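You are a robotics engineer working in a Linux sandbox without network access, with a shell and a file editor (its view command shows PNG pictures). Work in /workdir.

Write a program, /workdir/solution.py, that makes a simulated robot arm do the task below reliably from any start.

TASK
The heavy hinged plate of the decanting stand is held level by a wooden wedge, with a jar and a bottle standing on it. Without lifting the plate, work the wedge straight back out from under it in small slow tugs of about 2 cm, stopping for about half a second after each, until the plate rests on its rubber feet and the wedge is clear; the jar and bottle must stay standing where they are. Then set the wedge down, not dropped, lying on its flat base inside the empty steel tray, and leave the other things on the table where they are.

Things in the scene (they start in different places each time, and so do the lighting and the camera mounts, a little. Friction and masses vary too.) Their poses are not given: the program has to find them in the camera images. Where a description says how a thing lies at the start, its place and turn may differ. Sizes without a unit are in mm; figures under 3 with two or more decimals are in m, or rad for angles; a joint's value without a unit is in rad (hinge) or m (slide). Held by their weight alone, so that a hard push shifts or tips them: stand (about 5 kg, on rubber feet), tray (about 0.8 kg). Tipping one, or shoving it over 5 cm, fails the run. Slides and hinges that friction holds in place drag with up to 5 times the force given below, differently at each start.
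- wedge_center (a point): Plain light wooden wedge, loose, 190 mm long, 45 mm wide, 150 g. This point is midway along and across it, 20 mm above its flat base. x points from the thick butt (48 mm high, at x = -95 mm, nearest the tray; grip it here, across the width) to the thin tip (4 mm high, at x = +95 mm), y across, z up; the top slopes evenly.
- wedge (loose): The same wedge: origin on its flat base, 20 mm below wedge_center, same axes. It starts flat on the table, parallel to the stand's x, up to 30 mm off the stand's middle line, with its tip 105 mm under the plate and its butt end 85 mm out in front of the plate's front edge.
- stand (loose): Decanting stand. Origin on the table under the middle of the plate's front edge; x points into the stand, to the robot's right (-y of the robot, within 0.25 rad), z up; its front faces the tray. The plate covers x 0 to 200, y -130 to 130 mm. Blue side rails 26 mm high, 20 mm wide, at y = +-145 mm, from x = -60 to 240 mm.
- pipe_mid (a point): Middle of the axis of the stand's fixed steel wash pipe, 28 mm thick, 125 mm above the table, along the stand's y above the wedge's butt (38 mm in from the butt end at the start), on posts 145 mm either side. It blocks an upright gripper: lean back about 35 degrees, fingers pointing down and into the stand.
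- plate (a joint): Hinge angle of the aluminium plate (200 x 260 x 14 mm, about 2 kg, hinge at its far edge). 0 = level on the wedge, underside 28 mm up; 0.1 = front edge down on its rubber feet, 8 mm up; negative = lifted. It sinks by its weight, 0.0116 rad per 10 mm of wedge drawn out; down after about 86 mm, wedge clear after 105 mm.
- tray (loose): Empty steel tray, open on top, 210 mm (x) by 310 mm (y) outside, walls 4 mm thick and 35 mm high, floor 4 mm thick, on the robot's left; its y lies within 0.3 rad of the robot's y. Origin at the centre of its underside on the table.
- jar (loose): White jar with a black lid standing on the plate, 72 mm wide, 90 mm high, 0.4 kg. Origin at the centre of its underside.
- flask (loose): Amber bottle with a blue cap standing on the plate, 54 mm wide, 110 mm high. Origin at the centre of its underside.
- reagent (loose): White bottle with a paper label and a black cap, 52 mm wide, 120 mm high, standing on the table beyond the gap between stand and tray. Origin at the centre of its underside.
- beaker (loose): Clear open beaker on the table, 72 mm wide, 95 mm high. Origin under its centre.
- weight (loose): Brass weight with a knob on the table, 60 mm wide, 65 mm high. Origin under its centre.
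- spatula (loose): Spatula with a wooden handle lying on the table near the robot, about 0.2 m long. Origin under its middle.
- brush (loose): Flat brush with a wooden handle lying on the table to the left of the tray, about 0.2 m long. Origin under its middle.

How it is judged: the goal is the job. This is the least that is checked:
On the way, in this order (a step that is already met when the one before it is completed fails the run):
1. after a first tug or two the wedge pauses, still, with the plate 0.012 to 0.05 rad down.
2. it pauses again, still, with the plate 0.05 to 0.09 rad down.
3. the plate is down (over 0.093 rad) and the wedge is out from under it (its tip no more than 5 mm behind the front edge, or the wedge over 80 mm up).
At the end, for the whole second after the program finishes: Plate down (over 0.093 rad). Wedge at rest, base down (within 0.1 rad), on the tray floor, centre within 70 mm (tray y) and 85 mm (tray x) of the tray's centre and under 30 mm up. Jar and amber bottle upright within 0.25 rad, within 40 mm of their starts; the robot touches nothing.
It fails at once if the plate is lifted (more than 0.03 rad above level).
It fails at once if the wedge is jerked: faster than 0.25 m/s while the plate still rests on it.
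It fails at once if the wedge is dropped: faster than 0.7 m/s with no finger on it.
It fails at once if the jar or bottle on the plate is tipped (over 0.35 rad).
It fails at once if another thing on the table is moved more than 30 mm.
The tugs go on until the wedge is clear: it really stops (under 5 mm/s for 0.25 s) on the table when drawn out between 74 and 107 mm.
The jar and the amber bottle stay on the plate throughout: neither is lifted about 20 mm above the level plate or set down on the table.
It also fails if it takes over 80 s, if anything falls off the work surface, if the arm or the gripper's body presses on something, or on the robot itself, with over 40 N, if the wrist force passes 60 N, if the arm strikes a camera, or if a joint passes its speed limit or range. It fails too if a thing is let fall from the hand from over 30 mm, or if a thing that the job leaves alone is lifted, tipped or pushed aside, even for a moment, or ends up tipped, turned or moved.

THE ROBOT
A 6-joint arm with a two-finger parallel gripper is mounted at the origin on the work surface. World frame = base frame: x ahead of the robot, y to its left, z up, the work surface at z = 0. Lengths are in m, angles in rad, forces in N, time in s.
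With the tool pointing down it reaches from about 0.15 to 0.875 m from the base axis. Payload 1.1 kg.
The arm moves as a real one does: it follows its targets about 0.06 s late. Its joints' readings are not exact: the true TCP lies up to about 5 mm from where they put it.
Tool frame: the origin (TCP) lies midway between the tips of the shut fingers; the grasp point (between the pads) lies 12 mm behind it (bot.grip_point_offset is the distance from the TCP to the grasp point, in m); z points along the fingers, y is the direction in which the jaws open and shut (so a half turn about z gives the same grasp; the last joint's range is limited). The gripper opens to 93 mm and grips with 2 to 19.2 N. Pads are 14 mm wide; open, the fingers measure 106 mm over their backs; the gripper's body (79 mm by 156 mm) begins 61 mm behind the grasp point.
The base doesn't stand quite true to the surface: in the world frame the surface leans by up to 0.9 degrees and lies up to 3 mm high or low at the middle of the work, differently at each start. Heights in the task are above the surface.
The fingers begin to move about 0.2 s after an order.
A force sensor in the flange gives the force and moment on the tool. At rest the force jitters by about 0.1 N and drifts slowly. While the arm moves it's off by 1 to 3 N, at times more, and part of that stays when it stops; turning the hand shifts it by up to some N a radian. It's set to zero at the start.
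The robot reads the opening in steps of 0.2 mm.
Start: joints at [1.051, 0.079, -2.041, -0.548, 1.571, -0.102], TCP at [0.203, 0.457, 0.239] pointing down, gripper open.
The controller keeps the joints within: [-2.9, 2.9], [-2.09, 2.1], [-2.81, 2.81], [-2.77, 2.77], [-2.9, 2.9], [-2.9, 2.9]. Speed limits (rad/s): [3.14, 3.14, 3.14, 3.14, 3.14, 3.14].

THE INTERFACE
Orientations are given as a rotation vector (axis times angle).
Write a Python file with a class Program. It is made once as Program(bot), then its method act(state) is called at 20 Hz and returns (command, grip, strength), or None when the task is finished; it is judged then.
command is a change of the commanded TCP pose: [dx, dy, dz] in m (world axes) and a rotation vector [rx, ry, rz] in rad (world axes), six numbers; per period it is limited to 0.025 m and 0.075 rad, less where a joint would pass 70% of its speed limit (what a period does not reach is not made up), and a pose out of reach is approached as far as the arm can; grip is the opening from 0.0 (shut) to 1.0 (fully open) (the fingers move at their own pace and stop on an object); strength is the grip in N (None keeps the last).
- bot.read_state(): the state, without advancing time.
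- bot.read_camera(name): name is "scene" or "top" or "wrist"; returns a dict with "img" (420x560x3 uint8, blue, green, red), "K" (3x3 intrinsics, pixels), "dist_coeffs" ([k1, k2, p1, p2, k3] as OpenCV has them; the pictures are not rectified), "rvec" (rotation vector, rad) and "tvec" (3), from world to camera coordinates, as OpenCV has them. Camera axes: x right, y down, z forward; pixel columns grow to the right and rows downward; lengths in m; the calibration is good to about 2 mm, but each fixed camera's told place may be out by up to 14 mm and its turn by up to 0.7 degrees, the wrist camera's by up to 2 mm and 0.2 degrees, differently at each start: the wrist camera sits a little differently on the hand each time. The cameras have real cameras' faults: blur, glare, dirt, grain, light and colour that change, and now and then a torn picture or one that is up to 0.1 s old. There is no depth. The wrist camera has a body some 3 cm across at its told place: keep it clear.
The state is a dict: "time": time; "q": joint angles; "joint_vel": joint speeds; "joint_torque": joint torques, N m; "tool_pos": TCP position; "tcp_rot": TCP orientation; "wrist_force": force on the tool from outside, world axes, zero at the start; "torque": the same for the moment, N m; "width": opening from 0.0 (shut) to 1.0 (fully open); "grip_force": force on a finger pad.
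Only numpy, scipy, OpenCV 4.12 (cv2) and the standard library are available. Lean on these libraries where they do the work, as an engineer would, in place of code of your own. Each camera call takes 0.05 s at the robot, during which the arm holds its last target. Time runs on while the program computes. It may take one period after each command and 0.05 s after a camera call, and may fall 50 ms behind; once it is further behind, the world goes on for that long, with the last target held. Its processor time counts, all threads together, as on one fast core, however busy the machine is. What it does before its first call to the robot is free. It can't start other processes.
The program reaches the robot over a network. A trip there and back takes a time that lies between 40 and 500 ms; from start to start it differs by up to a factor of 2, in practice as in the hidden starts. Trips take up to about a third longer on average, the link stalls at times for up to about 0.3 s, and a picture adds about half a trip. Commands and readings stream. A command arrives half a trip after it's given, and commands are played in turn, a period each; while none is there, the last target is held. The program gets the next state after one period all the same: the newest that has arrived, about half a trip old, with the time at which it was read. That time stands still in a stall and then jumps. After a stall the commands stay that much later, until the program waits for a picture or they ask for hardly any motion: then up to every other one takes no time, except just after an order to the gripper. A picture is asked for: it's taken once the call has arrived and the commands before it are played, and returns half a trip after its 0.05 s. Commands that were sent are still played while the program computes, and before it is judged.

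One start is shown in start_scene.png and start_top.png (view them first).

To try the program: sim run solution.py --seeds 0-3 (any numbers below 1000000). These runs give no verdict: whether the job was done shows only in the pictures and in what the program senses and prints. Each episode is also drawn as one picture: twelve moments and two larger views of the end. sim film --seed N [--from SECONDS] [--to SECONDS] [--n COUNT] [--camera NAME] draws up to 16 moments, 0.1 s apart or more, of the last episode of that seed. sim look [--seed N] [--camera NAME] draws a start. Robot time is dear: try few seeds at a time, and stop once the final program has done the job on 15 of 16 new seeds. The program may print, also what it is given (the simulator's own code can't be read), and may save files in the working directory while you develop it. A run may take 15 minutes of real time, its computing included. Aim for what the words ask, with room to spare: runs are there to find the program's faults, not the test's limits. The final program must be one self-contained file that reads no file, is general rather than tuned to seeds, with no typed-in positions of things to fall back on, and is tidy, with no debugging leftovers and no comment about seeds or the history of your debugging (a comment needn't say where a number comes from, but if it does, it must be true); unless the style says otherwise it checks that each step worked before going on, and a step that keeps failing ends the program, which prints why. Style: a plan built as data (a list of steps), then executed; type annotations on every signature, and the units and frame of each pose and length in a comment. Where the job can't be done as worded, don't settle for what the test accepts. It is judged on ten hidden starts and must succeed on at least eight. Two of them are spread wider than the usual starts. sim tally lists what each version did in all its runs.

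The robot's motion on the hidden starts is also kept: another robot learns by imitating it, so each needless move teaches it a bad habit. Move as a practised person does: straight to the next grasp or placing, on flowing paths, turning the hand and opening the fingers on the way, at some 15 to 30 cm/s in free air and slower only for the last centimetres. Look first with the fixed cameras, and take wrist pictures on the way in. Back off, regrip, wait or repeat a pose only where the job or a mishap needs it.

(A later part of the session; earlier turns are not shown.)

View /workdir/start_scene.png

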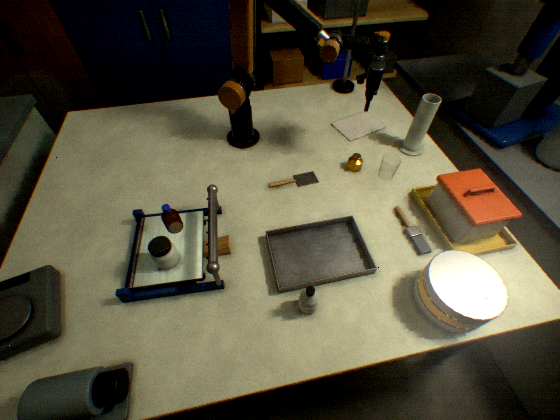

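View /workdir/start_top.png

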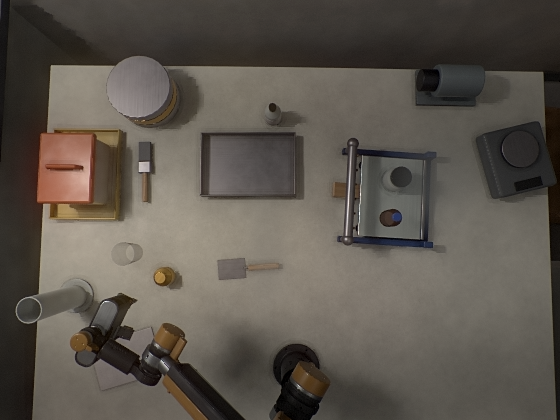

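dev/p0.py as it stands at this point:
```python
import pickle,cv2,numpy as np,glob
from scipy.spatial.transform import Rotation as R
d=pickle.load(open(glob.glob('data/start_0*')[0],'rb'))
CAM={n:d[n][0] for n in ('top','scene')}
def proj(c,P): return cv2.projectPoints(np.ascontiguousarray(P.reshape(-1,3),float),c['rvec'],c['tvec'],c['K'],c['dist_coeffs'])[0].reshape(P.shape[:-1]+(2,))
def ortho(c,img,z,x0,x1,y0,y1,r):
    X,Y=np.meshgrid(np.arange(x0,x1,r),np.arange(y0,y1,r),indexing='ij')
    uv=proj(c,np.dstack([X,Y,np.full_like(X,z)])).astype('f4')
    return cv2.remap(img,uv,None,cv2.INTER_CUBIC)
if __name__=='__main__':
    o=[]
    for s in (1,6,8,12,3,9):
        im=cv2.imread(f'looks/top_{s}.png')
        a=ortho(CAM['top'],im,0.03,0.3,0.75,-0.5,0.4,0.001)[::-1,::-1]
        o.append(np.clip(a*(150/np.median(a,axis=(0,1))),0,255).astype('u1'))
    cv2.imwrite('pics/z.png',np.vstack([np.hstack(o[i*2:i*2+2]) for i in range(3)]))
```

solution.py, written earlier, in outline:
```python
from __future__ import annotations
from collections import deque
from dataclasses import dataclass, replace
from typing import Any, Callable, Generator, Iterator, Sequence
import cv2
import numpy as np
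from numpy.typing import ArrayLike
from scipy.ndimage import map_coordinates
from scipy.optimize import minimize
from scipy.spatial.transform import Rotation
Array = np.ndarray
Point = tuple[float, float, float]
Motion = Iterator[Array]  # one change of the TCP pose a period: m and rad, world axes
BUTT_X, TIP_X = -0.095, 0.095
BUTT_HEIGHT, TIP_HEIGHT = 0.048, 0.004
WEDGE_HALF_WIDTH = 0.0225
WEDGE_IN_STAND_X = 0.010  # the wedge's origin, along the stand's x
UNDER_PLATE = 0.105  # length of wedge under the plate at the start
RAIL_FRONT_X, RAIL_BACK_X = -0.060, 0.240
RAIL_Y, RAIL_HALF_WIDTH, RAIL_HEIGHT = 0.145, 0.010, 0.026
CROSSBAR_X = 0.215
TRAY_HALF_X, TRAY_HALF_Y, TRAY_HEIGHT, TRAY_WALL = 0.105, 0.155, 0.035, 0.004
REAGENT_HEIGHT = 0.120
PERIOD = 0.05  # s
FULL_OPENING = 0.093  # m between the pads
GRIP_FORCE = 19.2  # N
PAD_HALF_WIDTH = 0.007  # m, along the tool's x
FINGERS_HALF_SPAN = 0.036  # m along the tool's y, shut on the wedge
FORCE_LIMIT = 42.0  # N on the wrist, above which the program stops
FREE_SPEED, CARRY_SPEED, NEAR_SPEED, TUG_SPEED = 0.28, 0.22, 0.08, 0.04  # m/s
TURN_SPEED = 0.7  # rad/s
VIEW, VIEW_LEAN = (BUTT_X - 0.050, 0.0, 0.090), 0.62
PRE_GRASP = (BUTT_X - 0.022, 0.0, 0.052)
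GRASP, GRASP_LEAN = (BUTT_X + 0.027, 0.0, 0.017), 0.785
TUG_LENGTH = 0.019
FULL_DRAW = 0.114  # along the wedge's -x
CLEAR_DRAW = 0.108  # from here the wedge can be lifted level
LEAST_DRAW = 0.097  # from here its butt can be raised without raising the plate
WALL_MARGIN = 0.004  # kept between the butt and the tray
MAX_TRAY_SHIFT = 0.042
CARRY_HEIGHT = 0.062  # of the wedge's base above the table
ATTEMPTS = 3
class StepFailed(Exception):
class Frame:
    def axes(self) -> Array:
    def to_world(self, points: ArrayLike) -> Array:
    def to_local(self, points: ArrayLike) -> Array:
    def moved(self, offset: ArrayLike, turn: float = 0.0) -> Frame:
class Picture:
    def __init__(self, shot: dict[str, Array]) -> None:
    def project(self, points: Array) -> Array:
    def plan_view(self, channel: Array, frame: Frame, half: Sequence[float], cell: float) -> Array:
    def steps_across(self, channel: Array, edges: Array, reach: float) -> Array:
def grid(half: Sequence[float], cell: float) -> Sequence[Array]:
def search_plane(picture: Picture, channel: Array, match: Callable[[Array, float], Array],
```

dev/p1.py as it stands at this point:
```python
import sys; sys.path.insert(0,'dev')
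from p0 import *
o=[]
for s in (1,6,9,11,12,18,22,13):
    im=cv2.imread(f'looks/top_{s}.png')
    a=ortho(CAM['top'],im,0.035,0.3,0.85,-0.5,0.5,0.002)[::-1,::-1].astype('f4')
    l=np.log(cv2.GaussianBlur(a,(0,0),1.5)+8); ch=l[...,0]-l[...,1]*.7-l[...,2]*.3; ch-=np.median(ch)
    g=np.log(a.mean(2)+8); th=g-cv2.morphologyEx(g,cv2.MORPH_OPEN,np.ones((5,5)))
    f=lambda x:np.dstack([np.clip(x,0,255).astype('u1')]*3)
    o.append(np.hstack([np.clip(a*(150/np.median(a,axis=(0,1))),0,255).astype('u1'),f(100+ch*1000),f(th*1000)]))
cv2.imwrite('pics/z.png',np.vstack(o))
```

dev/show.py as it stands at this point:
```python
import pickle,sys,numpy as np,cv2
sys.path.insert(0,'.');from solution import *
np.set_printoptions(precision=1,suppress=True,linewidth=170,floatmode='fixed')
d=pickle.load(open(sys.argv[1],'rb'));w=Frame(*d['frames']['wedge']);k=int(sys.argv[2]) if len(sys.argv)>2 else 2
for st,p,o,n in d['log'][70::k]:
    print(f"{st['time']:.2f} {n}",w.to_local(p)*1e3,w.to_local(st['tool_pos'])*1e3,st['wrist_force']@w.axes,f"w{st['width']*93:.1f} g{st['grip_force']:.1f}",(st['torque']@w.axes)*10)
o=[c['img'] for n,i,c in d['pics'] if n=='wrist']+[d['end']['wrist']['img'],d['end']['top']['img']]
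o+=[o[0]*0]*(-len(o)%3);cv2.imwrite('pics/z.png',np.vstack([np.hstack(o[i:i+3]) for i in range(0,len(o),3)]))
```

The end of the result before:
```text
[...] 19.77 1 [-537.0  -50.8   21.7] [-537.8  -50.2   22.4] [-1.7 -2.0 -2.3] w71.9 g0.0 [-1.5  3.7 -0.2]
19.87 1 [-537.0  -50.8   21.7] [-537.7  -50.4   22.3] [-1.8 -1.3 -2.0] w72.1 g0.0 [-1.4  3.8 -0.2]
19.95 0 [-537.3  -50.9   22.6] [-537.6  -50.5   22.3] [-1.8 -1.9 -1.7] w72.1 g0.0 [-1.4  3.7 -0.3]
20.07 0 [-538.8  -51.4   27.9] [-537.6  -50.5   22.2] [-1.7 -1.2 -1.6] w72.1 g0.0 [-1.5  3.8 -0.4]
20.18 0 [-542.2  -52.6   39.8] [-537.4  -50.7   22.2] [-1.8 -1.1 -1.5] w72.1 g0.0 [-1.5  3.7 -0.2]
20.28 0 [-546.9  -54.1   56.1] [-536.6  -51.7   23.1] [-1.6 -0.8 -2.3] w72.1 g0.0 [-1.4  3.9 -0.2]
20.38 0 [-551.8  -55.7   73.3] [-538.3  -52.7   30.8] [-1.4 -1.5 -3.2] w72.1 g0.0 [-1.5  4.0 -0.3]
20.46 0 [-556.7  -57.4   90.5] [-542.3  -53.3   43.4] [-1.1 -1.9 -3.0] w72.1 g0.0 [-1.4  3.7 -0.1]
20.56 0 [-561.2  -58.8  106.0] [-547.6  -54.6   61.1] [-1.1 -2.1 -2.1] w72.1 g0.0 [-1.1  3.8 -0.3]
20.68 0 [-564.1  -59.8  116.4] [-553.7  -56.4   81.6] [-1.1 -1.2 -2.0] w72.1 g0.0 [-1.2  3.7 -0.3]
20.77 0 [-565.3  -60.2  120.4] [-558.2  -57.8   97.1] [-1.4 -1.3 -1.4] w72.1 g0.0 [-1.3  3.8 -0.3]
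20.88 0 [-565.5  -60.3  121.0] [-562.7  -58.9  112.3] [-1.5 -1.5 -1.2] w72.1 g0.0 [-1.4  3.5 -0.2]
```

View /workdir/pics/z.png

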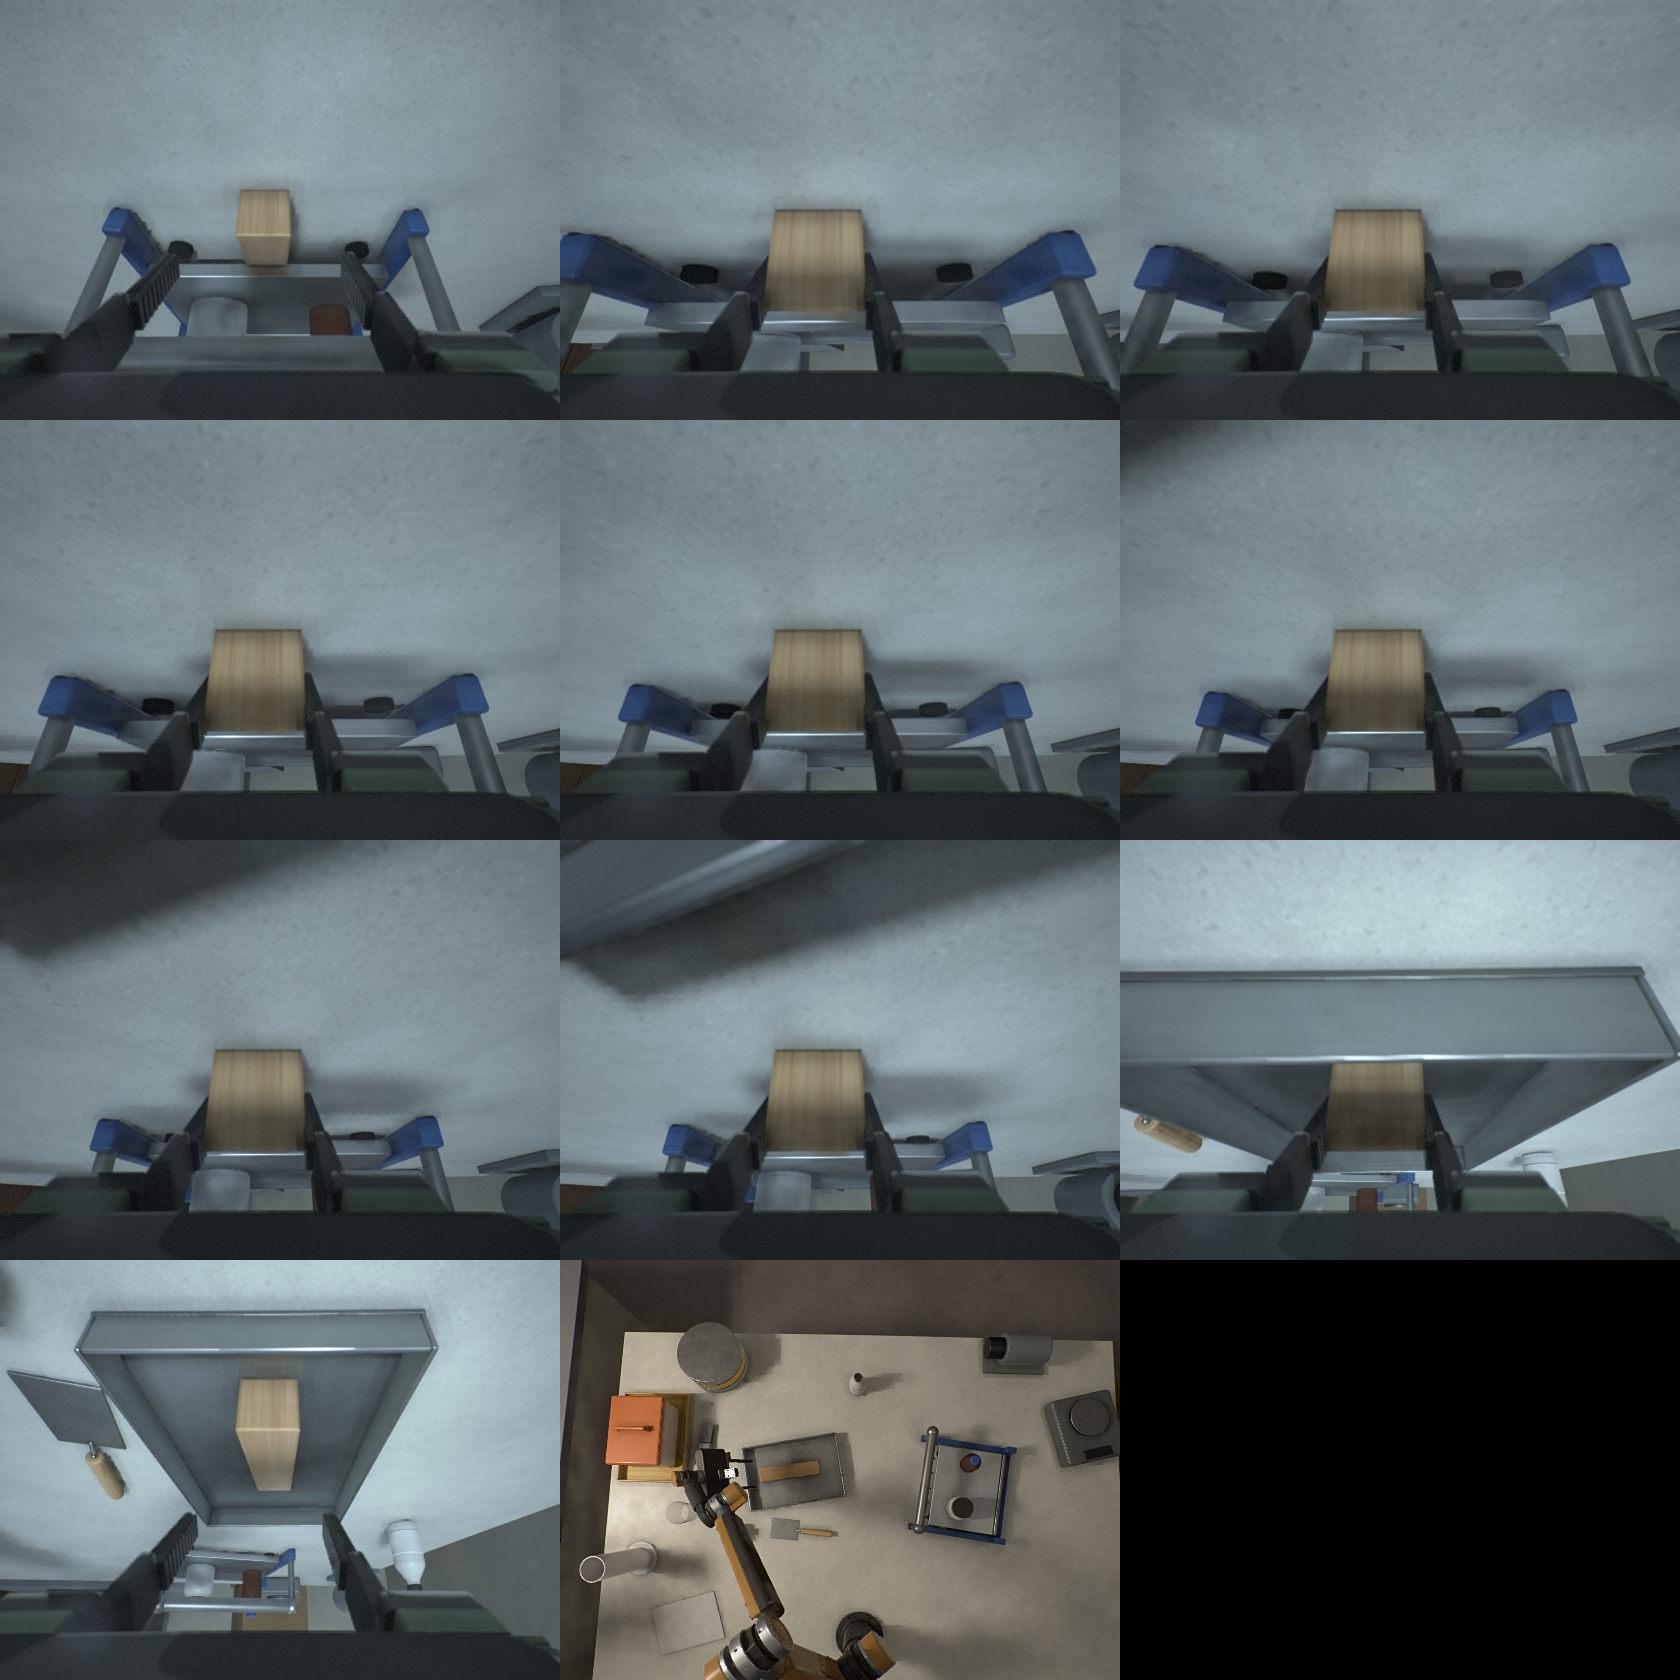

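```bash
cd /workdir; cat > dev/t8.py <<'E'
import sys,pickle; sys.path.insert(0,'.');sys.path.insert(0,'dev')
from solution import *; from p0 import CAM
import os
if not os.path.exists('data/lay.pkl'):
    L=[]
    for s in range(200):
        p=Picture({**CAM['top'],'img':cv2.imread(f'looks/top_{s}.png')});st=find_stand(p);L.append([(f.origin,f.yaw) for f in (st,find_wedge(p,st),find_tray(p))])
    pickle.dump(L,open('data/lay.pkl','wb'))
L=[[Frame(*f) for f in l] for l in pickle.load(open('data/lay.pkl','rb'))]
def tool(tr,sh):
    w=holding(tr.moved([0,-sh,.004],-np.pi/2),1);return lambda P:w.position+w.rotation.apply(P)
cam=np.array([tool(l[2],.03)([.0706,.011,-.142]) for l in L])
idx=list(np.argsort(-cam[:,1])[:10])+list(np.argsort(np.hypot(cam[:,0]-.38,cam[:,1]-.52))[:10])+list(np.argsort(np.hypot(cam[:,0]-.89,cam[:,1]-.47))[:5])
o=[]
for s in idx:
    im=cv2.imread(f'looks/top_{s}.png');p=Picture({**CAM['top'],'img':im});im=np.clip(im*(150/np.median(im[100:300,140:420],axis=(0,1))),0,255).astype('u1');T=tool(L[s][2],.03)
    cv2.circle(im,tuple(p.project(cam[s]).round().astype(int)),6,(0,0,255),1)
    cv2.polylines(im,[p.project(T([[.022,-.078,-.073],[.022,.078,-.073],[.022,.078,-.14],[.022,-.078,-.14]])).round().astype('i4')],True,(0,255,0))
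    im=cv2.resize(im[90:310,50:240],None,fx=1.7,fy=1.7);cv2.putText(im,f'{s} {cam[s,1]:.2f}',(2,20),0,.6,(0,255,255));o.append(im)
cv2.imwrite('pics/z.png',np.vstack([np.hstack(o[i:i+5]) for i in range(0,len(o),5)]))
print(sorted((round(room_behind(l[1],l[2])*1e3),s) for s,l in enumerate(L) if room_behind(l[1],l[2])<.125))
E
python3 dev/t8.py
```

View /workdir/pics/z.png

```text
[(34, 51), (45, 55), (47, 57), (61, 1), (65, 88), (66, 8), (66, 105), (68, 106), (78, 6), (81, 122), (82, 159), (84, 78), (85, 139), (85, 147), (86, 58), (88, 91), (90, 12), (90, 108), (95, 70), (96, 115), (98, 125), (99, 197), (100, 18), (100, 97), (101, 95), (102, 62), (102, 119), (103, 73), (103, 86), (103, 89), (105, 102), (106, 69), (109, 47), (110, 11), (112, 134), (112, 148), (113, 151), (117, 50), (120, 96), (122, 72), (124, 10), (124, 23), (125, 84)]
```

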